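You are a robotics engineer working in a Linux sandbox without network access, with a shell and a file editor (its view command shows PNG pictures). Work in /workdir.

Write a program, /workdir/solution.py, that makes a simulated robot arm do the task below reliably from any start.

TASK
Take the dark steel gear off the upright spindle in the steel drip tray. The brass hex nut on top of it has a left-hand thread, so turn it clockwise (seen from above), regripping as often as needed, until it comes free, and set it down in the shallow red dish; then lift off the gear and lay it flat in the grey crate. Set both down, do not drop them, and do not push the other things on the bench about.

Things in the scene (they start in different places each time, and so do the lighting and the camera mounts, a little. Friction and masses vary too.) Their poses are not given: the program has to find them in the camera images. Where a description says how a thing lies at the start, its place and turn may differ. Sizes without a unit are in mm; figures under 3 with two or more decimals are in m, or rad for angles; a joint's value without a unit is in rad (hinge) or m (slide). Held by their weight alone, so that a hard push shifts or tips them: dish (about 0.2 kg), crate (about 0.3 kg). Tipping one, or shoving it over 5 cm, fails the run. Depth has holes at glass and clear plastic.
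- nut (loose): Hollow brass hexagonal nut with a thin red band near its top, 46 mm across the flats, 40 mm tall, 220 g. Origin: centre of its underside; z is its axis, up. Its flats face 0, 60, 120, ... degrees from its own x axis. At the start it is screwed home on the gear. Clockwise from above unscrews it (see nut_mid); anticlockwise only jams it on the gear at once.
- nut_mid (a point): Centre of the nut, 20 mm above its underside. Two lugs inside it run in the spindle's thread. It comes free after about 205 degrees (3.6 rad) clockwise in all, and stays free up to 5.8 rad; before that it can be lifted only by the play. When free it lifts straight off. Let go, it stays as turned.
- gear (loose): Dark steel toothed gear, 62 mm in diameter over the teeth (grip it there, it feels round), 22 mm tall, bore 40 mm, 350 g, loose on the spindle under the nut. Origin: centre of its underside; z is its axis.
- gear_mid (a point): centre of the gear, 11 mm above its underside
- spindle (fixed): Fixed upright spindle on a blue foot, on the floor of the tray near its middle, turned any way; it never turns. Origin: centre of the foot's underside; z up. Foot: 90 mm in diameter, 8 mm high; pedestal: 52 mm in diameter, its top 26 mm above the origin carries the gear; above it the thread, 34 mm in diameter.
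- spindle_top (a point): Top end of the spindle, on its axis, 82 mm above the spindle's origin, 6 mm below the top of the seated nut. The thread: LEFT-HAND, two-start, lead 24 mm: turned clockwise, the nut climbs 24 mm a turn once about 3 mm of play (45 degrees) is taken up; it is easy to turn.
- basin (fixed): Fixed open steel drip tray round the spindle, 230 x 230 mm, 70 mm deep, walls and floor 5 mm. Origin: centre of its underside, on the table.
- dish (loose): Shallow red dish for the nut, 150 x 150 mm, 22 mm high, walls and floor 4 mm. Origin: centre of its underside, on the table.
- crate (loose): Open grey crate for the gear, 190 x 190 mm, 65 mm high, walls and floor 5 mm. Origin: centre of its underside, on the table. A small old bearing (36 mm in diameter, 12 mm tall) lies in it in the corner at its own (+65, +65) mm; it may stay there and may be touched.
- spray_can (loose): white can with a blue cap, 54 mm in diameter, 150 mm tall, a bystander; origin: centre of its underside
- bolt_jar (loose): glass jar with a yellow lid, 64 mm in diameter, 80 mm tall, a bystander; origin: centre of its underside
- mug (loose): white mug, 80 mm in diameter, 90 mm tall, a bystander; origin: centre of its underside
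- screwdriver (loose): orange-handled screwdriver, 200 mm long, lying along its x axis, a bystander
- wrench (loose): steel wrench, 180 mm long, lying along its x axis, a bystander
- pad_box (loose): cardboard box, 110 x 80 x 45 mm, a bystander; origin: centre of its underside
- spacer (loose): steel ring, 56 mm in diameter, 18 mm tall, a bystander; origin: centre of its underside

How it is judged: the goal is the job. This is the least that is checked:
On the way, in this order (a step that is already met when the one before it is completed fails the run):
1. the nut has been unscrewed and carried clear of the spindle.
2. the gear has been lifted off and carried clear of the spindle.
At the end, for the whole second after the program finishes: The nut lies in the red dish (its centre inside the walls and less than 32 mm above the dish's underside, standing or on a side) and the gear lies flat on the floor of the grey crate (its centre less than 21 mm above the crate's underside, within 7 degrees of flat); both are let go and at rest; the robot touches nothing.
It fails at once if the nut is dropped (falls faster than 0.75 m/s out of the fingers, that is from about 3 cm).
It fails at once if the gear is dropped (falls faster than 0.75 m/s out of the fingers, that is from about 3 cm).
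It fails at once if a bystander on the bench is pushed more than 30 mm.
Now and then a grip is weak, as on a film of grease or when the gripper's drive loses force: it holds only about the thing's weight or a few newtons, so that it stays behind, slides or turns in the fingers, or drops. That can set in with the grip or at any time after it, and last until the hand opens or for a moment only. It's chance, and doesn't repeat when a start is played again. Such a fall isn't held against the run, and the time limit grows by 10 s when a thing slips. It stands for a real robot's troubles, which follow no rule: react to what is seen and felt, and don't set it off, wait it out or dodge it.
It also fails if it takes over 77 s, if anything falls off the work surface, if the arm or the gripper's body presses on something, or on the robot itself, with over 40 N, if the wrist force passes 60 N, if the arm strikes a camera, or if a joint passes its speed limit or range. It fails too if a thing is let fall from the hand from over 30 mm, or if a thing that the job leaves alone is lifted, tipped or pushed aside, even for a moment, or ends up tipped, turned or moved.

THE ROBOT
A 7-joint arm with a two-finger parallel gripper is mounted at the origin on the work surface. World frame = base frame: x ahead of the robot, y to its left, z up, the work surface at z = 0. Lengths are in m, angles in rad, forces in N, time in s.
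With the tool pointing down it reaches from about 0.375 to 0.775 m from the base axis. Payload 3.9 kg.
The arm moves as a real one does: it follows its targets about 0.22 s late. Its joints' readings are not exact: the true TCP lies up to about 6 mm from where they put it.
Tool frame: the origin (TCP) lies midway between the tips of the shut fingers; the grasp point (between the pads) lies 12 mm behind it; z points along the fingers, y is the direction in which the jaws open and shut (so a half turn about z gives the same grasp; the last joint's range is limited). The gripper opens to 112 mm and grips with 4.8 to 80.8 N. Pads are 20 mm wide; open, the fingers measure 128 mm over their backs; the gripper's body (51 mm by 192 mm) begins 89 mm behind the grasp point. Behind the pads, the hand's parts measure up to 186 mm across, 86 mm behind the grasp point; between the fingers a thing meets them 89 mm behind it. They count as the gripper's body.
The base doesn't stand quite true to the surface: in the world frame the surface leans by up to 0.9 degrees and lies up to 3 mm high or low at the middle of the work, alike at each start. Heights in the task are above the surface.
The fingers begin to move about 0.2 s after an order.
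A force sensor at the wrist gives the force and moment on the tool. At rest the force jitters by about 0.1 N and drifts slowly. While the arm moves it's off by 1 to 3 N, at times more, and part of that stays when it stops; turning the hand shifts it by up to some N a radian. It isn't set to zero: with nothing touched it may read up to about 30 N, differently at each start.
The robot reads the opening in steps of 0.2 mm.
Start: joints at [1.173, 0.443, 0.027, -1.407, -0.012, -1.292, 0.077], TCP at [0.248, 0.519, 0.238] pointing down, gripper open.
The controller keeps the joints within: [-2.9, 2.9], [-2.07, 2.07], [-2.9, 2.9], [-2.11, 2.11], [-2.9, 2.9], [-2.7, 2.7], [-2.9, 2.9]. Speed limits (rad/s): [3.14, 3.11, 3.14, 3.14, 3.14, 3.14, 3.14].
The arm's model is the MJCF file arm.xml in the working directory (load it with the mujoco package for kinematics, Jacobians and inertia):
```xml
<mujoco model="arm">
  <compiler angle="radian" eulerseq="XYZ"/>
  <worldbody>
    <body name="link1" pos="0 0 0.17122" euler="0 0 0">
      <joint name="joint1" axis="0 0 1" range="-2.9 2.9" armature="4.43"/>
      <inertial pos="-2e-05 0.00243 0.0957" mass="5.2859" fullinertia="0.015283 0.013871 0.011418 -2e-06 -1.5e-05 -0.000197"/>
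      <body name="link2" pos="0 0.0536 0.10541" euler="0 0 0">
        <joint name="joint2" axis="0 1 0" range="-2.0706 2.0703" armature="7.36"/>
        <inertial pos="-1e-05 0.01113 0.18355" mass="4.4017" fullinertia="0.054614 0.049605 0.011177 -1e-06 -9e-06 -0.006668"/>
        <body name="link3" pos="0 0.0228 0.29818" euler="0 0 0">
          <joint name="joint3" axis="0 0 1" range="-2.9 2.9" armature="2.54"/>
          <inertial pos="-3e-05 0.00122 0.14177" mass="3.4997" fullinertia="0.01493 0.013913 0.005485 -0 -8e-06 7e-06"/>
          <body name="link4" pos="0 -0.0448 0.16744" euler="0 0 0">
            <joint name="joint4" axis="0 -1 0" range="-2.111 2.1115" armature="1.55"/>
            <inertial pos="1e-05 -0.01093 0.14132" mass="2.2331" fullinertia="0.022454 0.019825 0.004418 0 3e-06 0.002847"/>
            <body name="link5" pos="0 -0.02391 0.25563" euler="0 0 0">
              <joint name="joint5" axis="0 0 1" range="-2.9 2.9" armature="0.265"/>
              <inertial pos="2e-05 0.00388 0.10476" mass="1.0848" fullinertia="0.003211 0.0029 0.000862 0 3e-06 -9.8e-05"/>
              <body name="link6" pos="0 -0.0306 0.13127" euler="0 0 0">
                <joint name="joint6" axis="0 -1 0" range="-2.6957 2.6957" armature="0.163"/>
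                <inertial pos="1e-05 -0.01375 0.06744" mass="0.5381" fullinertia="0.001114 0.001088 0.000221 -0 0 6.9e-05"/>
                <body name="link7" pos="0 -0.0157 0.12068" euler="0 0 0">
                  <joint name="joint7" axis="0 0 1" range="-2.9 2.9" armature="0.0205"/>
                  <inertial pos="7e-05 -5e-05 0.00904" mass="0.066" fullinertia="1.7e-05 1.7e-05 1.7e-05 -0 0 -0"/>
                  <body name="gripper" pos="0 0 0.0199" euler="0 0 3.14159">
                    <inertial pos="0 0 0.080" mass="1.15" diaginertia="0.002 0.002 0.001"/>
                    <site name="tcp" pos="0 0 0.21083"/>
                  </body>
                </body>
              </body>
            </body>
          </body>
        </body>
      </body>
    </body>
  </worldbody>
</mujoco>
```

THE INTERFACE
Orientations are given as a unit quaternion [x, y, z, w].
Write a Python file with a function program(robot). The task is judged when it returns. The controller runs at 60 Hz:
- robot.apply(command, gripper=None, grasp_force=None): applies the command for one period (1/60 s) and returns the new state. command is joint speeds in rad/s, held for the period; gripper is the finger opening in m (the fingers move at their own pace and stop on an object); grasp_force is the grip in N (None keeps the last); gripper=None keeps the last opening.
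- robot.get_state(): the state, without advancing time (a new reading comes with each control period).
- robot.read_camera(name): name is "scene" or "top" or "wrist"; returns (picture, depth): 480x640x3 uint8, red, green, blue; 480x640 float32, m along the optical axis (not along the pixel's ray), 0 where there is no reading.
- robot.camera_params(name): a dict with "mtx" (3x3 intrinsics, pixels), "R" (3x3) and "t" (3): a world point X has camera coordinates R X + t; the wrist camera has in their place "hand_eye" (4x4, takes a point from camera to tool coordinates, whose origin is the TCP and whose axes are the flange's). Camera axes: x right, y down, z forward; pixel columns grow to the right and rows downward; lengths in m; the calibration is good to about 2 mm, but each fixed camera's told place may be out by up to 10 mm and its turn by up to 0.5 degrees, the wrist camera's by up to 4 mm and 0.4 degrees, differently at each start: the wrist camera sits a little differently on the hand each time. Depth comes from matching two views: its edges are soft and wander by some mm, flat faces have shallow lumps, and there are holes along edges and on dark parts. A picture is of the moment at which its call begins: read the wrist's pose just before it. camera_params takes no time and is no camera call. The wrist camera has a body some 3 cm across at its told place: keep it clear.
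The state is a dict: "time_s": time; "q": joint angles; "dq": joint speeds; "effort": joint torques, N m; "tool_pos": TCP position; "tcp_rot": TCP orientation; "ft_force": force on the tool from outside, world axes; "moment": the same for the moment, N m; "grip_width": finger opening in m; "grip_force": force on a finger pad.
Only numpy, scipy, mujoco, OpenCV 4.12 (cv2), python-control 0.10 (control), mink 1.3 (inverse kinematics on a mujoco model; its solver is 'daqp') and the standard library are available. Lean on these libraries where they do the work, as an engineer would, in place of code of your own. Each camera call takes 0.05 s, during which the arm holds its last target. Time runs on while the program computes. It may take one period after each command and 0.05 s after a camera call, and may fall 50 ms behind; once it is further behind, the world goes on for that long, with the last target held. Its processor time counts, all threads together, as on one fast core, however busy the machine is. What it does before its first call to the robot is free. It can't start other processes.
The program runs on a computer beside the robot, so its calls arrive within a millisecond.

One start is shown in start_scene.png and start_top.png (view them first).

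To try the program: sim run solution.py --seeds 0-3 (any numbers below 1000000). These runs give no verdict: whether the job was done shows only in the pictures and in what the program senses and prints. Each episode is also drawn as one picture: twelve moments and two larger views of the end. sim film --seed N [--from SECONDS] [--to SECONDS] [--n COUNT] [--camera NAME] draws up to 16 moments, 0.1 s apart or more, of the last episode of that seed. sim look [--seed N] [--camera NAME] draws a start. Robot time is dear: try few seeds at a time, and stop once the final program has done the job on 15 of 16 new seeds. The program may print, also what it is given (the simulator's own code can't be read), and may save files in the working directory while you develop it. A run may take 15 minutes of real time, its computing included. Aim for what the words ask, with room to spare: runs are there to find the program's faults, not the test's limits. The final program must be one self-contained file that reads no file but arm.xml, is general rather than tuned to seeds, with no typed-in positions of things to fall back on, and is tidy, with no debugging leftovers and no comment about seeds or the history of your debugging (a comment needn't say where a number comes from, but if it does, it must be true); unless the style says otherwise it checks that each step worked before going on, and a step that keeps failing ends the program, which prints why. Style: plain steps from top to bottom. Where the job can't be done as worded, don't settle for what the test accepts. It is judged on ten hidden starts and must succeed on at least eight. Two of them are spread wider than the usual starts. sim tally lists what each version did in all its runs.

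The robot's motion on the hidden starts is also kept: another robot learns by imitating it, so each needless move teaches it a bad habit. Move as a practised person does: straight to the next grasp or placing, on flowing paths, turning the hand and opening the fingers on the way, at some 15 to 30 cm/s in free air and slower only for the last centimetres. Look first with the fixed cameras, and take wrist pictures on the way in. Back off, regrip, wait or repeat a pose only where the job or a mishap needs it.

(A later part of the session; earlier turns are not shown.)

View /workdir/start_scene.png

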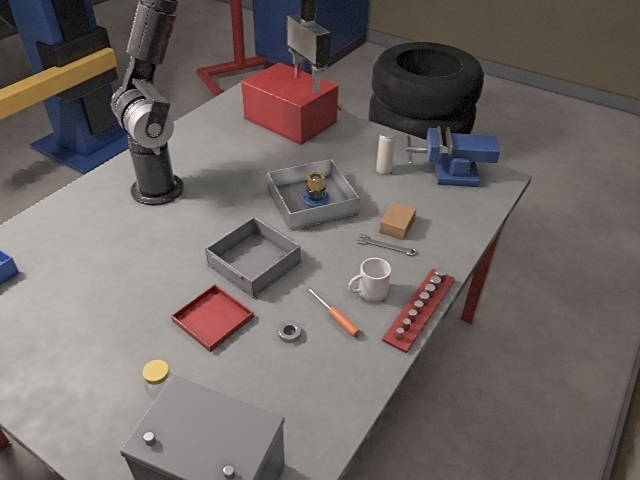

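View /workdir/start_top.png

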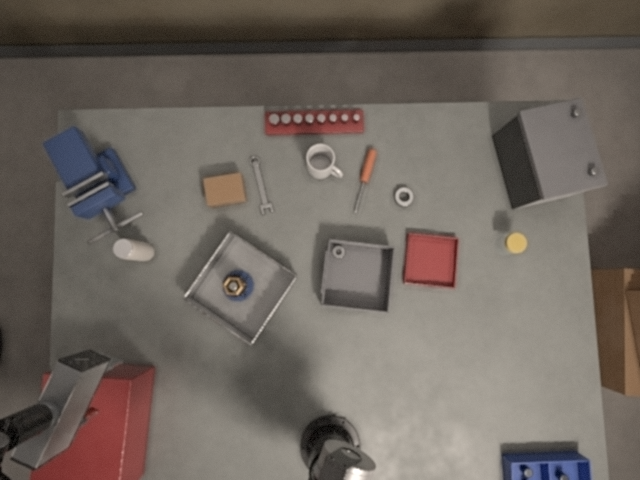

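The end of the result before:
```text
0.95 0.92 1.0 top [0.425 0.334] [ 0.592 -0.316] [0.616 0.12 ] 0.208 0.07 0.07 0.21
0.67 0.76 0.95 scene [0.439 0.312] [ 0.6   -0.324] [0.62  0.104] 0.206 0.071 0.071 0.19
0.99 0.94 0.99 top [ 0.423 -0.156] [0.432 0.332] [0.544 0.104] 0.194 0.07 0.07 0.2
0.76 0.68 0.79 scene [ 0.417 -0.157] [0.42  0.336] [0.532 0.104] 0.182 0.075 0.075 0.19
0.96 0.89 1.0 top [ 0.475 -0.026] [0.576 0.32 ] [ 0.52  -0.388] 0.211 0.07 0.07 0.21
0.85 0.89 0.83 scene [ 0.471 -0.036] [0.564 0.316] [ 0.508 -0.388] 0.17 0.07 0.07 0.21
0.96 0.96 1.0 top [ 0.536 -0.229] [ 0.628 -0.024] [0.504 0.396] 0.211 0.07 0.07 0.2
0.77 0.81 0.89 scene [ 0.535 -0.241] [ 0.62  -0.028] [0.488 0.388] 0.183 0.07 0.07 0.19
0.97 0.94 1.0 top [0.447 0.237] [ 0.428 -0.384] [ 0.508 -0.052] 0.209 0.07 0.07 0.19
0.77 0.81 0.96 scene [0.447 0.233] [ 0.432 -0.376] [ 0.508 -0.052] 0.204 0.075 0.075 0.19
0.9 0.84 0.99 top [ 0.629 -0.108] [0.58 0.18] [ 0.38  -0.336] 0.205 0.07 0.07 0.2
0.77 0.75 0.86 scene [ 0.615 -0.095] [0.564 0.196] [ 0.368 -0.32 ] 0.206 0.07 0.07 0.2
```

```bash
cd /workdir; cat > go.sh <<'E'
cat solution.py logtail.py > dev.py; sim run dev.py --seeds $1
E
cat > tr.py <<'E'
import pickle,sys,numpy as np
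L,C=pickle.load(open(sys.argv[1],'rb'));a,b,n=float(sys.argv[2]),float(sys.argv[3]),int(sys.argv[4])
f0=L[0][3]['ft_force'];m0=L[0][3]['moment']
np.set_printoptions(suppress=True,linewidth=200)
for c,g,gf,s in L[::n]:
    if a<=s['time_s']<=b: print('%.2f'%s['time_s'],(s['tool_pos']*1e3).round(1),'q7 %.2f'%s['q'][6],'F',(s['ft_force']-f0).round(1),'M',(s['moment']-m0).round(2),g,'w %.1f gf %.1f'%(s['grip_width']*1e3,s['grip_force']))
E
sh go.sh 0-1
```

```text
seed 0: ran (25.13 s, 0.27 s of it while the program computed)
  peaks (forces smoothed over 0.04 s; joint_speed as a share of its limit): {'wrist_N': 23.24, 'joint_speed': 0.57}
  printed:
    nut [ 0.4176 -0.1609  0.0934] 0.945 -0.0018 [ 0.00228732 -0.00166515  0.00679591]
    floor 0.0003619090683713022 hang 0.015476005713307726 roll 2.3631508223683424
    touch 0.01523845078673455 [-1.18300985  0.05871742  8.3460259 ]
    (array([0.42664718, 0.32688753, 0.04143527]), np.float64(-0.004044075017708454), 0.0, 6) [0.42631594 0.32669107]
    gear top 0.05059415306378484
    floor 0.002133389818462339 hang 0.007733635843021652 roll 2.3626946483455704
    touch 0.00808001057602168 [-0.30582289  0.27434814  4.29852297]
    (array([0.54082716, 0.10014863, 0.02499774]), np.float64(-0.0032451440734620474), np.float64(0.0048958077256339005), 24) [0.53831594 0.09869107]
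    Done: the nut is in the dish and the gear is in the crate.
    log data/r_1799222061431.pkl t_end 23.83
seed 1: ran (6.49 s, 0.26 s of it while the program computed)
  peaks (forces smoothed over 0.04 s; joint_speed as a share of its limit): {'wrist_N': 34.4, 'joint_speed': 0.57}
  printed:
    nut [0.4365 0.3207 0.0921] 0.424 -0.0022 [0.00180603 0.00174076 0.00639647]
    4.9 s: the hand met a force of [-5.  2. 31.] N
    Stopped: search
    log data/r_1799222047030.pkl t_end 5.19
seed 0 drawn, picture: /workdir/pics/film_8_0.png
seed 1 drawn, picture: /workdir/pics/film_8_1.png
2 run
```

```bash
cd /workdir; python tr.py data/r_1799222047030.pkl 2.5 6 3; echo; python tr.py data/r_1799222061431.pkl 3.5 24 6
```

View /workdir/pics/film_8_0.png

```text
2.52 [429.5 332.9 156.4] q7 -1.65 F [-0.1  1.7  1. ] M [-0.01 -0.09  0.21] 0.072 w 72.0 gf 0.0
2.58 [430.4 332.  146.2] q7 -1.72 F [ 0.4  1.9 -0.2] M [ 0.   -0.1   0.21] 0.072 w 72.0 gf 0.0
2.62 [431.3 331.  136.1] q7 -1.79 F [0.4 1.5 0.8] M [-0.   -0.1   0.23] 0.072 w 72.0 gf 0.0
2.67 [432.2 329.9 126.1] q7 -1.87 F [0.7 0.9 0.8] M [-0.   -0.11  0.23] 0.072 w 72.0 gf 0.0
2.73 [433.1 328.8 116.5] q7 -1.94 F [ 0.5 -0.   0.3] M [ 0.   -0.12  0.25] 0.072 w 72.0 gf 0.0
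2.77 [433.9 327.7 107.6] q7 -2.01 F [-0.2  1.1  0.6] M [ 0.   -0.12  0.27] 0.072 w 72.0 gf 0.0
2.83 [434.6 326.6  99.6] q7 -2.07 F [0.1 0.9 0.1] M [ 0.01 -0.12  0.27] 0.072 w 72.0 gf 0.0
2.88 [435.3 325.7  92.4] q7 -2.13 F [ 0.   1.7 -0.6] M [ 0.01 -0.13  0.29] 0.072 w 72.0 gf 0.0
2.92 [435.8 324.9  86.4] q7 -2.18 F [-0.3  1.1 -0.1] M [ 0.01 -0.14  0.29] 0.072 w 72.0 gf 0.0
2.98 [436.2 324.2  81.4] q7 -2.22 F [-0.7  1.2 -0.6] M [ 0.02 -0.13  0.29] 0.072 w 72.0 gf 0.0
3.02 [436.5 323.7  77.4] q7 -2.26 F [ 0.3  0.7 -0.2] M [ 0.02 -0.13  0.29] 0.072 w 72.0 gf 0.0
3.08 [436.8 323.4  74.4] q7 -2.28 F [-0.1  1.  -0.5] M [ 0.03 -0.13  0.29] 0.072 w 72.0 gf 0.0
3.12 [437.  323.2  72.2] q7 -2.30 F [0.1 1.  0.1] M [ 0.02 -0.14  0.29] 0.072 w 72.0 gf 0.0
3.17 [437.1 323.1  70.5] q7 -2.31 F [ 0.2  1.1 -0.1] M [ 0.04 -0.13  0.29] 0.072 w 72.0 gf 0.0
3.23 [437.1 323.   69.2] q7 -2.32 F [ 0.5  1.3 -0.2] M [ 0.03 -0.13  0.29] 0.072 w 72.0 gf 0.0
3.27 [437.1 322.6  68.1] q7 -2.32 F [ 0.3  1.4 -0.2] M [ 0.04 -0.14  0.29] 0.0 w 72.0 gf 0.0
3.33 [437.2 322.1  67.2] q7 -2.33 F [-0.1  1.3 -0.1] M [ 0.02 -0.13  0.29] 0.0 w 72.0 gf 0.0
3.38 [437.3 321.7  66.5] q7 -2.33 F [-0.2  1.3 -0.1] M [ 0.02 -0.13  0.3 ] 0.0 w 72.0 gf 0.0
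3.42 [437.3 321.5  66. ] q7 -2.33 F [0.2 1.5 0.1] M [ 0.03 -0.14  0.29] 0.0 w 72.0 gf 0.0
3.48 [437.3 321.3  65.7] q7 -2.33 F [0.2 1.3 0. ] M [ 0.03 -0.13  0.29] 0.0 w 69.2 gf 0.0
3.52 [437.3 321.2  65.4] q7 -2.33 F [-0.1  1.3  0.1] M [ 0.03 -0.14  0.29] 0.0 w 64.2 gf 0.0
3.58 [437.3 321.1  65.2] q7 -2.33 F [0.4 1.1 0. ] M [ 0.02 -0.15  0.29] 0.0 w 58.5 gf 0.0
3.62 [437.1 321.1  65. ] q7 -2.34 F [ 0.1  1.4 -0.1] M [ 0.04 -0.13  0.29] 0.0 w 52.3 gf 0.0
3.67 [437.1 321.   64.9] q7 -2.34 F [-0.4 -0.7  0.2] M [-0.33 -0.08  0.32] 0.0 w 46.1 gf 0.7
3.73 [437.1 320.9  64.9] q7 -2.34 F [-1.4  1.8  2.7] M [0.18 0.24 0.31] 0.0 w 45.8 gf 30.0
3.77 [437.1 320.9  64.9] q7 -2.34 F [-1.3  1.5  2.9] M [0.11 0.18 0.26] 0.0 w 45.8 gf 30.0
3.83 [437.1 320.9  64.9] q7 -2.34 F [-1.1  1.4  2.7] M [0.07 0.14 0.26] 0.0 w 45.8 gf 30.0
3.88 [437.1 320.9  64.9] q7 -2.34 F [-0.1  0.8  2.9] M [-0.15 -0.08  0.27] 0.0 w 45.8 gf 30.0
3.92 [437.1 320.9  64.9] q7 -2.34 F [-0.1  0.4  3.1] M [-0.13 -0.07  0.28] 0.0 w 45.8 gf 30.0
3.98 [437.1 320.9  64.9] q7 -2.34 F [-1.1  2.1  2.4] M [0.19 0.08 0.31] 0.0 w 45.8 gf 30.0
4.03 [437.1 320.8  64.9] q7 -2.33 F [-0.8  1.8  1.8] M [ 0.11 -0.06  0.33] 0.0 w 45.8 gf 30.0
4.08 [437.2 320.8  64.9] q7 -2.32 F [-0.3  1.9  1.1] M [ 0.1  -0.08  0.33] 0.0 w 45.8 gf 30.0
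4.12 [437.2 320.7  64.9] q7 -2.30 F [-0.2  1.4  0.6] M [ 0.08 -0.08  0.33] 0.0 w 45.8 gf 30.0
4.17 [437.2 320.6  64.9] q7 -2.28 F [0.  1.4 0.2] M [ 0.06 -0.1   0.32] 0.0 w 45.8 gf 30.0
4.22 [437.3 320.5  64.9] q7 -2.25 F [ 0.2  1.1 -0.9] M [ 0.05 -0.11  0.31] 0.0 w 45.8 gf 30.0
4.28 [437.3 320.4  64.9] q7 -2.21 F [ 0.4  1.4 -1.2] M [ 0.04 -0.12  0.3 ] 0.0 w 45.8 gf 30.0
4.33 [437.3 320.3  64.9] q7 -2.16 F [ 0.1  1.2 -1.7] M [ 0.06 -0.11  0.3 ] 0.0 w 45.8 gf 30.0
4.38 [437.4 320.2  64.9] q7 -2.10 F [ 0.4  1.2 -1.5] M [ 0.04 -0.11  0.28] 0.0 w 45.8 gf 30.0
4.42 [437.4 320.   64.9] q7 -2.03 F [ 0.2  0.5 -2. ] M [ 0.01 -0.12  0.26] 0.0 w 45.8 gf 30.0
4.47 [437.5 319.9  64.9] q7 -1.95 F [ 0.3  1.2 -2.3] M [ 0.   -0.12  0.25] 0.0 w 45.8 gf 30.0
4.53 [437.6 319.7  65. ] q7 -1.88 F [ 1.3  1.4 -2.3] M [ 0.   -0.12  0.23] 0.0 w 45.8 gf 30.0
4.58 [437.6 319.6  65. ] q7 -1.79 F [ 1.   0.9 -2. ] M [-0.   -0.11  0.22] 0.0 w 45.8 gf 30.0
4.62 [437.7 319.4  65. ] q7 -1.71 F [ 1.2  0.8 -2.5] M [-0.01 -0.1   0.21] 0.0 w 45.8 gf 30.0
4.67 [437.6 319.5  65. ] q7 -1.62 F [-1.9  2.   1.9] M [0.49 0.47 0.24] 0.0 w 45.8 gf 30.0
4.72 [437.5 319.8  65.1] q7 -1.54 F [-3.2  3.4 17. ] M [0.73 0.78 0.38] 0.0 w 45.8 gf 30.0
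4.78 [437.6 319.8  65.4] q7 -1.45 F [-3.   2.4 26.7] M [0.46 0.74 0.49] 0.0 w 45.8 gf 30.0
4.83 [437.7 319.7  65.7] q7 -1.36 F [-4.4  3.3 27.5] M [0.5  1.02 0.54] 0.0 w 45.8 gf 30.0
4.88 [437.7 319.4  65.9] q7 -1.27 F [-5.3  3.  32. ] M [0.53 1.26 0.57] 0.0 w 45.8 gf 30.0
4.92 [437.7 319.2  66.2] q7 -1.18 F [-7.   3.1 35.5] M [0.57 1.54 0.59] 0.072 w 45.8 gf 30.0
4.97 [437.7 319.1  66.5] q7 -1.11 F [-7.   2.  26.3] M [0.53 1.53 0.4 ] 0.072 w 45.8 gf 30.0
5.03 [437.7 318.9  66.6] q7 -1.07 F [-8.1  8.3 30.7] M [1.78 1.8  0.13] 0.072 w 45.8 gf 30.0
5.08 [437.7 318.8  66.3] q7 -1.07 F [-4.8  1.8 35.8] M [ 0.12  0.94 -0.08] 0.072 w 45.8 gf 30.0
5.12 [436.7 318.9  64.5] q7 -1.08 F [0.9 0.9 1.7] M [ 0.05 -0.09  0.12] 0.072 w 48.6 gf 0.0
5.17 [435.4 318.5  62.5] q7 -1.10 F [-0.3  0.4 -0.3] M [ 0.01 -0.01  0.13] 0.072 w 53.5 gf 0.0

3.53 [460.4 -81.5 227.6] q7 -1.22 F [ 0.7 -0.  -0.8] M [-0.02 -0.01 -0.  ] 0.072 w 72.0 gf 0.0
3.63 [ 452.2 -102.2  227.2] q7 -1.27 F [-0.6 -0.4 -1. ] M [-0.03 -0.   -0.  ] 0.072 w 72.0 gf 0.0
3.73 [ 443.9 -120.7  226.8] q7 -1.31 F [-0.1 -0.5  0.1] M [-0.05  0.01 -0.01] 0.072 w 72.0 gf 0.0
3.83 [ 436.5 -135.4  226.4] q7 -1.34 F [ 0.1 -0.8  0.5] M [-0.06  0.02 -0.  ] 0.072 w 72.0 gf 0.0
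3.93 [ 430.9 -145.7  225. ] q7 -1.37 F [-0.6 -0.3 -0.2] M [-0.05  0.03 -0.  ] 0.072 w 72.0 gf 0.0
4.08 [ 426.2 -153.   219.6] q7 -1.39 F [-0.1 -0.7 -0. ] M [-0.03  0.02 -0.01] 0.072 w 72.0 gf 0.0
4.18 [ 425.3 -154.8  215.2] q7 -1.39 F [-0.  -0.7  0.8] M [-0.02  0.02 -0.  ] 0.072 w 72.0 gf 0.0
4.28 [ 425.  -155.7  205.2] q7 -1.40 F [ 0.  -0.1  0.7] M [-0.01  0.01 -0.01] 0.072 w 72.0 gf 0.0
4.38 [ 424.3 -156.5  190.2] q7 -1.43 F [-0.9  0.5  0.4] M [ 0.    0.   -0.01] 0.072 w 72.0 gf 0.0
4.48 [ 423.5 -157.7  172.3] q7 -1.49 F [-0.2  0.4 -0. ] M [ 0.01 -0.   -0.  ] 0.072 w 72.0 gf 0.0
4.58 [ 422.3 -159.1  152.3] q7 -1.57 F [ 0.1 -0.2  0.1] M [ 0.02 -0.01 -0.01] 0.072 w 72.0 gf 0.0
4.68 [ 421.1 -160.4  131.2] q7 -1.64 F [-0.7 -1.5  0.6] M [ 0.02 -0.01 -0.01] 0.072 w 72.0 gf 0.0
4.78 [ 420.  -161.3  110.9] q7 -1.70 F [-0.7 -0.6 -0.5] M [ 0.03 -0.   -0.  ] 0.072 w 72.0 gf 0.0
4.88 [ 419.2 -161.7   93.8] q7 -1.73 F [-0.1 -0.6 -0. ] M [ 0.04 -0.01 -0.01] 0.072 w 72.0 gf 0.0
4.98 [ 418.6 -161.8   81.3] q7 -1.74 F [ 0.1 -0.1 -0.1] M [ 0.03 -0.01  0.  ] 0.072 w 72.0 gf 0.0
5.08 [ 418.2 -161.9   73.6] q7 -1.75 F [-0.4 -0.2 -0.6] M [ 0.04 -0.02 -0.01] 0.0 w 72.0 gf 0.0
5.18 [ 418.  -162.    69.6] q7 -1.75 F [-0.4 -0.5 -0.3] M [ 0.04 -0.01 -0.  ] 0.0 w 72.0 gf 0.0
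5.28 [ 418.  -162.    67.8] q7 -1.75 F [-0.2 -0.2  0. ] M [ 0.04 -0.02 -0.01] 0.0 w 69.2 gf 0.0
5.38 [ 418.  -162.1   67. ] q7 -1.75 F [-0.3  0.1  0.3] M [ 0.05 -0.02 -0.01] 0.0 w 58.5 gf 0.0
5.48 [ 417.8 -162.    66.5] q7 -1.75 F [-1.3  0.1  0. ] M [ 0.11  0.18 -0.  ] 0.0 w 46.1 gf 0.5
5.58 [ 417.8 -162.    66.5] q7 -1.75 F [-2.2 -2.5  6.8] M [-0.52  0.4  -0.01] 0.0 w 45.8 gf 30.0
5.68 [ 417.9 -162.    66.5] q7 -1.75 F [-2.  -2.5  6.9] M [-0.49  0.37 -0.01] 0.0 w 45.8 gf 30.0
5.78 [ 417.9 -162.    66.5] q7 -1.75 F [-2.2 -2.5  6.7] M [-0.5   0.38 -0.01] 0.0 w 45.8 gf 30.0
5.88 [ 417.9 -161.9   66.5] q7 -1.74 F [-0.8 -0.3  7. ] M [0.04 0.08 0.07] 0.0 w 45.8 gf 30.0
5.98 [ 417.9 -161.9   66.5] q7 -1.70 F [-1.1  0.1  7.3] M [0.04 0.12 0.07] 0.0 w 45.8 gf 30.0
6.08 [ 417.9 -161.9   66.5] q7 -1.62 F [-1.1  0.5  6.8] M [0.03 0.11 0.07] 0.0 w 45.8 gf 30.0
6.18 [ 417.9 -161.9   66.5] q7 -1.51 F [-0.4  0.6  7.3] M [ 0.17 -0.12  0.05] 0.0 w 45.8 gf 30.0
6.28 [ 417.8 -161.9   66.5] q7 -1.37 F [-3.   1.   9.1] M [0.23 0.3  0.09] 0.0 w 45.8 gf 30.0
6.38 [ 417.8 -161.8   66.5] q7 -1.21 F [0.5 1.2 8. ] M [ 0.28 -0.23  0.07] 0.0 w 45.8 gf 30.0
6.48 [ 417.1 -161.5   66.5] q7 -1.04 F [-1.2  1.9 15. ] M [0.49 0.07 0.15] 0.0 w 45.8 gf 30.0
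6.58 [ 416.7 -161.4   67. ] q7 -0.86 F [-1.1  0.4 23.3] M [0.25 0.37 0.27] 0.0 w 45.8 gf 30.0
6.68 [ 416.5 -161.3   67.7] q7 -0.68 F [ 1.1  0.8 19.7] M [0.3  0.26 0.25] 0.0 w 45.8 gf 30.0
6.78 [ 416.3 -161.2   68.5] q7 -0.50 F [ 0.4  0.4 13.3] M [0.24 0.14 0.2 ] 0.0 w 45.8 gf 30.0
6.88 [ 416.  -161.    69.2] q7 -0.33 F [ 1.8 -0.5  9.4] M [-0.    0.07  0.18] 0.0 w 45.8 gf 30.0
6.98 [ 415.7 -160.8   69.9] q7 -0.15 F [ 1.5 -0.2  5.5] M [0.07 0.06 0.17] 0.0 w 45.8 gf 30.0
7.08 [ 415.7 -160.5   70.7] q7 0.03 F [2.5 0.5 3.1] M [ 0.31 -0.14  0.17] 0.0 w 45.8 gf 30.0
7.18 [ 415.6 -160.3   71.4] q7 0.21 F [2.  2.2 2.9] M [ 0.69 -0.21  0.19] 0.0 w 45.8 gf 30.0
7.28 [ 415.9 -160.3   72.1] q7 0.39 F [3.1 1.3 2.4] M [ 0.65 -0.28  0.21] 0.0 w 45.8 gf 30.0
7.38 [ 415.9 -160.3   72.9] q7 0.57 F [2.5 1.4 3.9] M [ 0.68 -0.21  0.23] 0.0 w 45.8 gf 30.0
7.48 [ 416.2 -160.4   73.6] q7 0.75 F [2.9 1.5 3.8] M [ 0.66 -0.28  0.25] 0.0 w 45.8 gf 30.0
7.58 [ 416.4 -160.4   74.4] q7 0.93 F [3.6 0.5 3.1] M [ 0.57 -0.33  0.26] 0.0 w 45.8 gf 30.0
7.68 [ 416.7 -160.5   75.1] q7 1.11 F [ 2.3 -0.3  3.6] M [ 0.46 -0.36  0.27] 0.0 w 45.8 gf 30.0
7.78 [ 416.9 -160.6   75.7] q7 1.29 F [ 3.4 -0.3  2.8] M [ 0.37 -0.4   0.28] 0.0 w 45.8 gf 30.0
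7.88 [ 417.  -160.7   76.4] q7 1.47 F [ 3.  -1.1  3.7] M [ 0.26 -0.41  0.27] 0.0 w 45.8 gf 30.0
7.98 [ 417.1 -160.7   77.1] q7 1.65 F [ 2.2 -2.3  2.8] M [ 0.15 -0.45  0.28] 0.0 w 45.8 gf 30.0
8.08 [ 417.2 -160.7   77.7] q7 1.83 F [ 2.7 -2.2  3.1] M [ 0.05 -0.43  0.28] 0.0 w 45.8 gf 30.0
8.18 [ 417.3 -160.8   78.4] q7 2.00 F [ 2.3 -2.7  2.9] M [-0.06 -0.44  0.26] 0.0 w 45.8 gf 30.0
8.28 [ 417.3 -160.8   78.9] q7 2.15 F [ 2.5 -3.3  2.8] M [-0.14 -0.42  0.26] 0.0 w 45.8 gf 30.0
8.38 [ 417.2 -160.8   79.4] q7 2.27 F [ 1.5 -3.7  3.1] M [-0.18 -0.37  0.25] 0.0 w 45.8 gf 30.0
8.48 [ 416.9 -160.6   79.9] q7 2.35 F [ 2.3 -2.3 -0.4] M [ 0.18 -0.56  0.22] 0.0 w 45.8 gf 30.0
8.58 [ 416.9 -160.6   80.9] q7 2.40 F [ 3.6 -1.6 -4. ] M [ 0.3  -0.84  0.2 ] 0.0 w 45.8 gf 30.0
8.68 [ 416.9 -160.6   84.1] q7 2.43 F [ 3.7 -2.5 -4.3] M [ 0.17 -0.88  0.18] 0.0 w 45.8 gf 30.0
8.78 [ 416.9 -160.6   90.2] q7 2.44 F [ 3.  -2.2 -3.2] M [ 0.16 -0.58  0.18] 0.0 w 45.8 gf 30.0
8.88 [ 416.  -160.3   97.6] q7 2.44 F [-1.4 -1.5 -2.3] M [0.29 0.22 0.18] 0.0 w 45.8 gf 30.0
8.98 [ 416.7 -160.5  105.6] q7 2.45 F [-1.3 -2.1 -1.4] M [0.25 0.19 0.18] 0.0 w 45.8 gf 30.0
9.08 [ 417.6 -160.7  113.3] q7 2.45 F [-1.7 -2.5 -1.4] M [0.21 0.21 0.18] 0.0 w 45.8 gf 30.0
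9.18 [ 418.  -160.8  119.7] q7 2.45 F [-1.2 -2.1 -1.6] M [0.23 0.21 0.19] 0.0 w 45.8 gf 30.0
9.28 [ 418.5 -160.4  124.4] q7 2.45 F [-1.1 -2.3 -1.6] M [0.21 0.22 0.19] 0.0 w 45.8 gf 30.0
9.38 [ 420.1 -157.9  127.3] q7 2.45 F [-1.4 -2.5 -1.7] M [0.19 0.25 0.19] 0.0 w 45.8 gf 30.0
9.48 [ 423.8 -152.1  129. ] q7 2.45 F [-1.6 -2.8 -1.7] M [0.17 0.26 0.19] 0.0 w 45.8 gf 30.0
9.58 [ 430.3 -141.8  131.2] q7 2.45 F [-1.1 -2.8 -1.9] M [0.17 0.27 0.19] 0.0 w 45.8 gf 30.0
9.68 [ 438.9 -127.   133.3] q7 2.45 F [-0.7 -2.8 -1.3] M [0.19 0.25 0.19] 0.0 w 45.8 gf 30.0
9.78 [ 447.9 -108.5  133.8] q7 2.45 F [-1.1 -2.3 -1.8] M [0.19 0.25 0.2 ] 0.0 w 45.8 gf 30.0
9.88 [456.6 -87.7 133.9] q7 2.45 F [-1.3 -2.7 -2.1] M [0.2  0.25 0.2 ] 0.0 w 45.8 gf 30.0
9.98 [464.7 -65.5 133.9] q7 2.45 F [-1.8 -1.5 -2.4] M [0.21 0.25 0.21] 0.0 w 45.8 gf 30.0
10.08 [471.9 -42.4 134. ] q7 2.45 F [-0.5 -1.8 -1.9] M [0.21 0.26 0.21] 0.0 w 45.8 gf 30.0
10.18 [477.9 -18.5 134. ] q7 2.45 F [-0.9 -1.5 -2. ] M [0.2  0.27 0.22] 0.0 w 45.8 gf 30.0
10.28 [482.6   6.  134.1] q7 2.45 F [-1.1 -2.7 -2. ] M [0.2  0.27 0.22] 0.0 w 45.8 gf 30.0
10.38 [486.2  31.  134.1] q7 2.45 F [-0.7 -2.5 -2.3] M [0.2  0.27 0.22] 0.0 w 45.8 gf 30.0
10.48 [488.4  56.3 134.2] q7 2.45 F [ 0.1 -2.7 -1.6] M [0.19 0.29 0.23] 0.0 w 45.8 gf 30.0
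10.58 [489.3  82.  134.2] q7 2.45 F [-0.6 -2.7 -1.3] M [0.19 0.29 0.23] 0.0 w 45.8 gf 30.0
10.68 [488.8 107.9 134.3] q7 2.44 F [ 0.3 -2.7 -0.5] M [0.18 0.28 0.23] 0.0 w 45.8 gf 30.0
10.78 [487.  134.  134.3] q7 2.44 F [-1.4 -3.4 -1.8] M [0.18 0.3  0.23] 0.0 w 45.8 gf 30.0
10.88 [483.7 160.3 134.4] q7 2.44 F [-0.2 -2.8 -1.3] M [0.17 0.3  0.24] 0.0 w 45.8 gf 30.0
10.98 [479.1 186.5 134.4] q7 2.44 F [ 0.1 -2.8 -1.9] M [0.16 0.3  0.23] 0.0 w 45.8 gf 30.0
11.08 [473.  212.7 134.5] q7 2.44 F [-0.  -3.1 -2.7] M [0.15 0.31 0.23] 0.0 w 45.8 gf 30.0
11.18 [465.5 238.7 134.5] q7 2.44 F [-0.8 -1.8 -2.6] M [0.16 0.31 0.24] 0.0 w 45.8 gf 30.0
11.28 [456.8 263.5 134.5] q7 2.44 F [-0.7 -2.1 -1.6] M [0.18 0.33 0.24] 0.0 w 45.8 gf 30.0
11.38 [448.  285.5 134.5] q7 2.44 F [-0.5 -2.3 -2. ] M [0.2  0.36 0.24] 0.0 w 45.8 gf 30.0
11.48 [440.2 302.8 134.2] q7 2.44 F [-0.5 -1.6 -2.5] M [0.21 0.38 0.24] 0.0 w 45.8 gf 30.0
11.58 [434.  314.1 132. ] q7 2.44 F [-0.4 -1.4 -1.5] M [0.22 0.36 0.23] 0.0 w 45.8 gf 30.0
11.73 [429.8 323.6 123.8] q7 2.44 F [ 0.2 -2.6 -1.7] M [0.15 0.38 0.23] 0.0 w 45.8 gf 30.0
11.83 [430.  326.7 116.3] q7 2.44 F [-0.3 -2.3 -1.1] M [0.16 0.32 0.23] 0.0 w 45.8 gf 30.0
11.93 [429.  326.9 103.7] q7 2.44 F [ 0.8 -3.  -1.2] M [0.12 0.35 0.24] 0.0 w 45.8 gf 30.0
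12.03 [428.4 327.   87.9] q7 2.44 F [-0.3 -3.  -2. ] M [0.13 0.35 0.24] 0.0 w 45.8 gf 30.0
12.13 [428.3 327.2  70.4] q7 2.44 F [ 0.1 -2.5 -2.3] M [0.13 0.33 0.23] 0.0 w 45.8 gf 30.0
12.23 [428.  327.2  53.5] q7 2.44 F [-0.1 -2.2 -1.9] M [0.13 0.33 0.23] 0.0 w 45.8 gf 30.0
12.33 [427.7 327.   39.5] q7 2.44 F [ 0.2 -2.  -1.9] M [0.12 0.32 0.24] 0.0 w 45.8 gf 30.0
12.43 [427.2 326.8  30.1] q7 2.44 F [-0.3 -2.1 -2.3] M [0.12 0.32 0.23] 0.0 w 45.8 gf 30.0
12.53 [427.  326.9  25.1] q7 2.44 F [-0.1 -1.8 -1.9] M [0.13 0.33 0.24] 0.0 w 45.8 gf 30.0
12.63 [427.1 327.2  22.6] q7 2.44 F [-0.3 -2.2 -1.5] M [0.13 0.33 0.24] 0.0 w 45.8 gf 30.0
12.73 [427.1 327.4  20.9] q7 2.44 F [-0.3 -2.4 -1.7] M [0.12 0.33 0.24] 0.0 w 45.8 gf 30.0
12.83 [427.  327.4  19.1] q7 2.44 F [-0.1 -2.3 -1.5] M [0.12 0.32 0.24] 0.0 w 45.8 gf 30.0
12.93 [426.9 327.3  17.2] q7 2.44 F [-0.1 -2.4 -1.8] M [0.12 0.32 0.24] 0.0 w 45.8 gf 30.0
13.03 [426.8 327.4  15.9] q7 2.44 F [-4.2 -2.3 24.4] M [-0.04  1.12  0.33] 0.072 w 45.8 gf 30.0
13.13 [426.8 327.4  15.9] q7 2.44 F [-2.7 -3.6 21.9] M [-0.32  0.79  0.31] 0.072 w 45.8 gf 30.0
13.23 [426.6 327.4  15.5] q7 2.44 F [-1.9 -3.3 -1.3] M [0.02 0.53 0.23] 0.072 w 47.3 gf 0.0
13.33 [426.7 327.4  15.5] q7 2.44 F [-0.4 -2.5 -0.4] M [0.1  0.36 0.23] 0.072 w 57.5 gf 0.0
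13.43 [426.7 327.4  15.5] q7 2.43 F [-0.6 -2.5  0.2] M [0.1  0.36 0.23] 0.072 w 68.7 gf 0.0
13.53 [426.7 327.4  15.5] q7 2.43 F [-0.2 -2.3  0.1] M [0.12 0.34 0.24] 0.072 w 71.7 gf 0.0
13.63 [425.5 326.3  15.8] q7 2.43 F [-0.2 -2.4 -0.5] M [0.12 0.33 0.24] 0.072 w 72.0 gf 0.0
13.73 [424.9 325.8  20.8] q7 2.43 F [-0.3 -2.3 -0.8] M [0.13 0.33 0.24] 0.072 w 72.0 gf 0.0
13.83 [425.7 326.5  34.3] q7 2.43 F [-0.8 -2.9 -0.5] M [0.13 0.32 0.23] 0.072 w 72.0 gf 0.0
13.93 [426.6 327.2  52.8] q7 2.43 F [-0.6 -2.6  0. ] M [0.13 0.33 0.24] 0.072 w 72.0 gf 0.0
14.03 [427.  327.6  73.1] q7 2.43 F [-0.6 -2.1  0.5] M [0.13 0.33 0.24] 0.072 w 72.0 gf 0.0
14.13 [427.4 327.9  92.9] q7 2.43 F [-0.2 -2.2  0.4] M [0.12 0.33 0.24] 0.072 w 72.0 gf 0.0
14.28 [427.6 328.1 114.9] q7 2.43 F [ 0.1 -2.4  0.7] M [0.13 0.33 0.24] 0.084 w 72.0 gf 0.0
14.38 [427.4 327.9 122.8] q7 2.43 F [ 0.  -2.8  0.5] M [0.12 0.33 0.24] 0.084 w 72.0 gf 0.0
14.48 [427.1 327.6 126.9] q7 2.43 F [-0.1 -2.2  0.5] M [0.13 0.32 0.23] 0.084 w 77.9 gf 0.0
14.58 [427.9 325.6 128.9] q7 2.43 F [-0.5 -1.4 -0.4] M [0.19 0.39 0.24] 0.084 w 83.2 gf 0.0
14.68 [433.8 318.5 131. ] q7 2.43 F [-0.7 -1.4  0.3] M [0.2  0.38 0.24] 0.084 w 83.9 gf 0.0
14.78 [441.  303.8 131.8] q7 2.43 F [-0.3 -1.8  0.9] M [0.17 0.34 0.24] 0.084 w 83.9 gf 0.0
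14.88 [448.5 283.4 131.6] q7 2.43 F [-1.1 -3.  -0.7] M [0.15 0.35 0.24] 0.084 w 83.9 gf 0.0
14.98 [457.4 260.9 131.6] q7 2.43 F [-0.8 -1.9 -0.3] M [0.17 0.32 0.23] 0.084 w 83.9 gf 0.0
15.08 [465.7 236.4 131.5] q7 2.43 F [-0.7 -1.3  0.2] M [0.16 0.31 0.24] 0.084 w 83.9 gf 0.0
15.18 [473.  211.  131.3] q7 2.43 F [-0.1 -1.4  0.1] M [0.17 0.3  0.24] 0.084 w 83.9 gf 0.0
15.28 [478.9 185.1 131.2] q7 2.43 F [-0.1 -1.9  0. ] M [0.17 0.29 0.23] 0.084 w 83.9 gf 0.0
15.38 [483.5 158.8 131.1] q7 2.44 F [-0.1 -2.9  0.4] M [0.18 0.29 0.24] 0.084 w 83.9 gf 0.0
15.48 [486.7 132.4 131. ] q7 2.44 F [-0.7 -2.3  0.8] M [0.18 0.29 0.23] 0.084 w 83.9 gf 0.0
15.58 [488.4 106.3 130.8] q7 2.44 F [-0.5 -3.2  0.2] M [0.19 0.27 0.23] 0.084 w 83.9 gf 0.0
15.68 [488.8  80.3 130.7] q7 2.44 F [ 0.4 -2.5 -0.3] M [0.2  0.27 0.23] 0.084 w 83.9 gf 0.0
15.78 [487.8  54.6 130.5] q7 2.44 F [ 0.3 -1.7  0.1] M [0.2  0.27 0.22] 0.084 w 83.9 gf 0.0
15.88 [485.4  29.2 130.4] q7 2.44 F [ 0.3 -2.1 -0.1] M [0.21 0.26 0.22] 0.084 w 83.9 gf 0.0
15.98 [481.7   4.2 130.2] q7 2.44 F [-0.5 -2.3  0.3] M [0.21 0.26 0.22] 0.084 w 83.9 gf 0.0
16.08 [476.8 -20.3 130.1] q7 2.44 F [ 0.2 -2.6  0. ] M [0.22 0.25 0.22] 0.084 w 83.9 gf 0.0
16.18 [470.6 -44.4 129.9] q7 2.44 F [-0.8 -2.6  0.6] M [0.22 0.23 0.21] 0.084 w 83.9 gf 0.0
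16.28 [463.2 -67.8 129.8] q7 2.44 F [-0.6 -2.7 -0.1] M [0.22 0.24 0.2 ] 0.084 w 83.9 gf 0.0
16.38 [454.7 -90.5 129.6] q7 2.44 F [-1.6 -2.9  0. ] M [0.22 0.23 0.21] 0.084 w 83.9 gf 0.0
16.48 [ 445.5 -111.6  129.5] q7 2.44 F [-0.7 -2.4 -0.3] M [0.21 0.24 0.2 ] 0.084 w 83.9 gf 0.0
16.58 [ 436.6 -129.6  129.4] q7 2.44 F [-1.6 -2.5 -0.1] M [0.19 0.24 0.19] 0.084 w 83.9 gf 0.0
16.68 [ 429.3 -143.4  128.9] q7 2.44 F [-2.1 -2.2  0.5] M [0.19 0.25 0.19] 0.084 w 83.9 gf 0.0
16.78 [ 424.4 -152.5  126.5] q7 2.45 F [-1.6 -2.3  0.4] M [0.19 0.24 0.19] 0.084 w 83.9 gf 0.0
16.93 [ 421.3 -158.6  121.1] q7 2.45 F [-0.8 -2.5  0.7] M [0.22 0.24 0.19] 0.084 w 83.9 gf 0.0
17.03 [ 420.6 -160.   112.7] q7 2.45 F [-1.3 -2.2  1.6] M [0.24 0.23 0.19] 0.084 w 83.9 gf 0.0
17.13 [ 419.9 -160.6   99.6] q7 2.45 F [-1.2 -1.7  1.3] M [0.23 0.23 0.19] 0.084 w 83.9 gf 0.0
17.23 [ 419.5 -160.9   84.5] q7 2.45 F [-0.9 -2.4  0.3] M [0.24 0.22 0.19] 0.084 w 83.9 gf 0.0
17.33 [ 419.2 -161.    69.3] q7 2.45 F [-1.  -1.9 -0.3] M [0.24 0.21 0.19] 0.084 w 83.9 gf 0.0
17.43 [ 418.8 -161.    56.1] q7 2.45 F [-1.4 -2.1 -1. ] M [0.24 0.22 0.19] 0.084 w 83.9 gf 0.0
17.53 [ 418.4 -161.1   46.6] q7 2.45 F [-0.9 -1.5 -1.3] M [0.24 0.22 0.18] 0.0 w 83.9 gf 0.0
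17.63 [ 418.2 -161.2   41.3] q7 2.45 F [-1.1 -1.5 -0.5] M [0.24 0.22 0.19] 0.0 w 83.9 gf 0.0
17.73 [ 418.2 -161.3   38.9] q7 2.45 F [-1.3 -1.7 -0.1] M [0.24 0.21 0.18] 0.0 w 83.4 gf 0.0
17.83 [ 418.3 -161.4   38. ] q7 2.45 F [-1.3 -1.7  0.1] M [0.24 0.22 0.18] 0.0 w 74.5 gf 0.0
17.93 [ 418.1 -161.4   37.5] q7 2.45 F [-2.8 -0.3  2.7] M [0.1  0.36 0.19] 0.0 w 62.5 gf 12.7
18.03 [ 418.1 -161.4   37.5] q7 2.45 F [-1.6 -0.   7. ] M [0.72 0.37 0.21] 0.0 w 62.0 gf 30.0
18.13 [ 418.1 -161.4   37.5] q7 2.45 F [-1.7  0.1  7.1] M [0.72 0.37 0.22] 0.0 w 62.0 gf 30.0
18.23 [ 418.1 -161.4   37.5] q7 2.45 F [-1.7 -0.2  7. ] M [0.71 0.38 0.22] 0.0 w 62.0 gf 30.0
18.33 [ 418.1 -161.4   37.5] q7 2.45 F [-1.6 -0.1  6.9] M [0.72 0.37 0.21] 0.0 w 62.0 gf 30.0
18.43 [ 418.2 -161.4   37.5] q7 2.45 F [-1.7  0.   7. ] M [0.71 0.37 0.22] 0.0 w 62.0 gf 30.0
18.53 [ 416.7 -161.    37.8] q7 2.45 F [-1.3 -1.9 -4.4] M [0.24 0.19 0.18] 0.0 w 62.0 gf 30.0
18.63 [ 413.4 -160.    41.4] q7 2.45 F [-2.1 -1.5 -5.1] M [0.25 0.29 0.18] 0.0 w 62.0 gf 30.0
18.73 [ 414.9 -160.5   49.2] q7 2.45 F [-1.1 -2.2 -4.2] M [0.18 0.16 0.17] 0.0 w 62.0 gf 30.0
18.83 [ 416.5 -161.2   58.2] q7 2.45 F [-1.2 -1.3 -3.8] M [0.21 0.19 0.18] 0.0 w 62.0 gf 30.0
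18.93 [ 417.2 -161.5   66.9] q7 2.45 F [-0.9 -1.6 -4.4] M [0.23 0.2  0.18] 0.0 w 62.0 gf 30.0
19.03 [ 417.6 -161.6   75.2] q7 2.45 F [-1.3 -1.9 -4. ] M [0.23 0.2  0.19] 0.0 w 62.0 gf 30.0
19.13 [ 417.7 -161.6   83.3] q7 2.45 F [-1.4 -2.3 -4. ] M [0.24 0.2  0.18] 0.0 w 62.0 gf 30.0
19.23 [ 417.8 -161.7   91.3] q7 2.45 F [-1.7 -1.6 -3.7] M [0.24 0.2  0.18] 0.0 w 62.0 gf 30.0
19.33 [ 417.8 -161.7   99.2] q7 2.45 F [-1.6 -2.2 -4.7] M [0.23 0.21 0.18] 0.0 w 62.0 gf 30.0
19.43 [ 417.9 -161.7  106.6] q7 2.45 F [-1.3 -1.7 -3.8] M [0.24 0.21 0.19] 0.0 w 62.0 gf 30.0
19.53 [ 418.  -161.7  112.9] q7 2.45 F [-1.3 -2.  -3.8] M [0.24 0.21 0.18] 0.0 w 62.0 gf 30.0
19.63 [ 418.5 -161.4  117.5] q7 2.45 F [-1.3 -1.4 -3.6] M [0.26 0.23 0.19] 0.0 w 62.0 gf 30.0
19.73 [ 420.5 -160.   120.4] q7 2.45 F [-1.9 -2.7 -3.9] M [0.14 0.28 0.19] 0.0 w 62.0 gf 30.0
19.83 [ 426.2 -154.1  123.2] q7 2.45 F [-2.3 -3.  -4.8] M [0.15 0.31 0.19] 0.0 w 62.0 gf 30.0
19.93 [ 435.8 -143.6  125.9] q7 2.45 F [-1.7 -3.  -3.5] M [0.13 0.28 0.19] 0.0 w 62.0 gf 30.0
20.03 [ 447.3 -128.6  126. ] q7 2.45 F [-1.5 -2.8 -4.2] M [0.18 0.27 0.19] 0.0 w 62.0 gf 30.0
20.13 [ 459.9 -110.9  126. ] q7 2.45 F [-0.5 -3.2 -4.1] M [0.19 0.25 0.2 ] 0.0 w 62.0 gf 30.0
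20.23 [472.7 -91.1 126. ] q7 2.45 F [-1.7 -2.7 -4.4] M [0.19 0.24 0.2 ] 0.0 w 62.0 gf 30.0
20.33 [485.1 -69.7 126. ] q7 2.44 F [-0.7 -2.7 -4.2] M [0.2  0.25 0.21] 0.0 w 62.0 gf 30.0
20.43 [496.5 -47.  126.1] q7 2.44 F [-1.1 -2.  -3.6] M [0.19 0.25 0.21] 0.0 w 62.0 gf 30.0
20.53 [507.  -23.3 126.1] q7 2.44 F [-0.9 -2.6 -3.8] M [0.19 0.25 0.22] 0.0 w 62.0 gf 30.0
20.63 [516.3   1.3 126.2] q7 2.44 F [-0.5 -3.2 -4.4] M [0.2  0.26 0.21] 0.0 w 62.0 gf 30.0
20.73 [524.3  26.3 126.2] q7 2.44 F [-1.4 -2.  -5.1] M [0.22 0.25 0.22] 0.0 w 62.0 gf 30.0
20.83 [530.4  49.9 126.1] q7 2.44 F [-0.7 -1.8 -3.5] M [0.26 0.25 0.23] 0.0 w 62.0 gf 30.0
20.93 [534.7  69.8 125.9] q7 2.44 F [-0.7 -2.  -4.2] M [0.31 0.27 0.22] 0.0 w 62.0 gf 30.0
21.03 [537.3  84.  124.5] q7 2.44 F [-0.6 -1.5 -3.6] M [0.3  0.25 0.23] 0.0 w 62.0 gf 30.0
21.18 [536.8  94.4 117.1] q7 2.44 F [-1.1 -1.9 -3.8] M [0.25 0.37 0.23] 0.0 w 62.0 gf 30.0
21.28 [539.9  97.7 111.3] q7 2.43 F [-0.6 -1.4 -3.1] M [0.22 0.29 0.22] 0.0 w 62.0 gf 30.0
21.38 [541.6  99.2 101.6] q7 2.43 F [-0.6 -1.9 -3.2] M [0.21 0.25 0.23] 0.0 w 62.0 gf 30.0
21.48 [540.6  99.5  86.6] q7 2.43 F [-1.1 -2.5 -3.6] M [0.19 0.32 0.23] 0.0 w 62.0 gf 30.0
21.58 [540.5  99.7  69.6] q7 2.43 F [-1.1 -1.8 -4. ] M [0.19 0.28 0.22] 0.0 w 62.0 gf 30.0
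21.68 [540.4  99.9  52.4] q7 2.43 F [-0.5 -1.6 -4.3] M [0.19 0.29 0.22] 0.0 w 62.0 gf 30.0
21.78 [540.   99.9  37.4] q7 2.43 F [-0.2 -1.6 -4.4] M [0.19 0.28 0.23] 0.0 w 62.0 gf 30.0
21.88 [539.4  99.9  26.4] q7 2.43 F [-0.6 -2.4 -4.3] M [0.18 0.29 0.23] 0.0 w 62.0 gf 30.0
21.98 [539.  100.   20.2] q7 2.43 F [-1.  -2.3 -4.4] M [0.19 0.3  0.23] 0.0 w 62.0 gf 30.0
22.08 [539.1 100.2  17.2] q7 2.43 F [-0.5 -2.  -3.8] M [0.24 0.29 0.22] 0.0 w 62.0 gf 30.0
22.18 [539.3  99.6  15.4] q7 2.43 F [-0.6 -2.2 -4.1] M [0.19 0.28 0.23] 0.0 w 62.0 gf 30.0
22.28 [539.3  99.1  13.7] q7 2.43 F [-0.6 -2.3 -3.9] M [0.19 0.29 0.23] 0.0 w 62.0 gf 30.0
22.38 [539.3  98.9  11.9] q7 2.43 F [-0.6 -2.1 -3.9] M [0.19 0.29 0.23] 0.0 w 62.0 gf 30.0
22.48 [539.2  98.8  10.4] q7 2.43 F [-3.  -0.9 20.9] M [0.81 1.25 0.23] 0.084 w 62.0 gf 30.0
22.58 [539.2  98.8  10.4] q7 2.43 F [-3.3 -0.7 20.2] M [0.81 1.32 0.21] 0.084 w 62.0 gf 30.0
22.68 [539.1  98.7  10.2] q7 2.43 F [-0.6 -2.4 -0.5] M [0.18 0.31 0.23] 0.084 w 63.5 gf 0.0
22.78 [539.1  98.8  10.3] q7 2.43 F [-0.6 -2.2 -0. ] M [0.2  0.31 0.23] 0.084 w 73.5 gf 0.0
22.88 [539.1  98.7  10.3] q7 2.43 F [-0.4 -2.1  0.3] M [0.2  0.28 0.23] 0.084 w 82.4 gf 0.0
22.98 [539.1  98.7  10.3] q7 2.43 F [-0.4 -2.2  0.3] M [0.19 0.28 0.23] 0.084 w 83.9 gf 0.0
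23.08 [537.7  98.4  10.6] q7 2.43 F [-0.8 -2.2 -0. ] M [0.19 0.28 0.23] 0.084 w 83.9 gf 0.0
23.18 [536.8  98.1  15.4] q7 2.43 F [-1.4 -2.1 -1.3] M [0.2  0.3  0.22] 0.084 w 83.9 gf 0.0
23.28 [537.7  98.4  28.7] q7 2.43 F [-1.  -2.7 -0.5] M [0.2  0.29 0.23] 0.084 w 83.9 gf 0.0
23.38 [538.9  98.6  47.3] q7 2.43 F [-0.6 -2.4 -0. ] M [0.19 0.29 0.22] 0.084 w 83.9 gf 0.0
23.48 [539.4  98.8  68.1] q7 2.43 F [-0.4 -2.2  0.1] M [0.2  0.29 0.23] 0.084 w 83.9 gf 0.0
23.58 [539.9  98.9  88.7] q7 2.43 F [ 0.3 -1.9  0.6] M [0.19 0.29 0.23] 0.084 w 83.9 gf 0.0
23.73 [540.2  98.9 112.7] q7 2.43 F [-0.7 -2.3  1.1] M [0.2  0.29 0.22] 0.084 w 83.9 gf 0.0
23.83 [540.   98.9 121.6] q7 2.43 F [-0.1 -2.3  0.6] M [0.19 0.29 0.23] 0.084 w 83.9 gf 0.0
```

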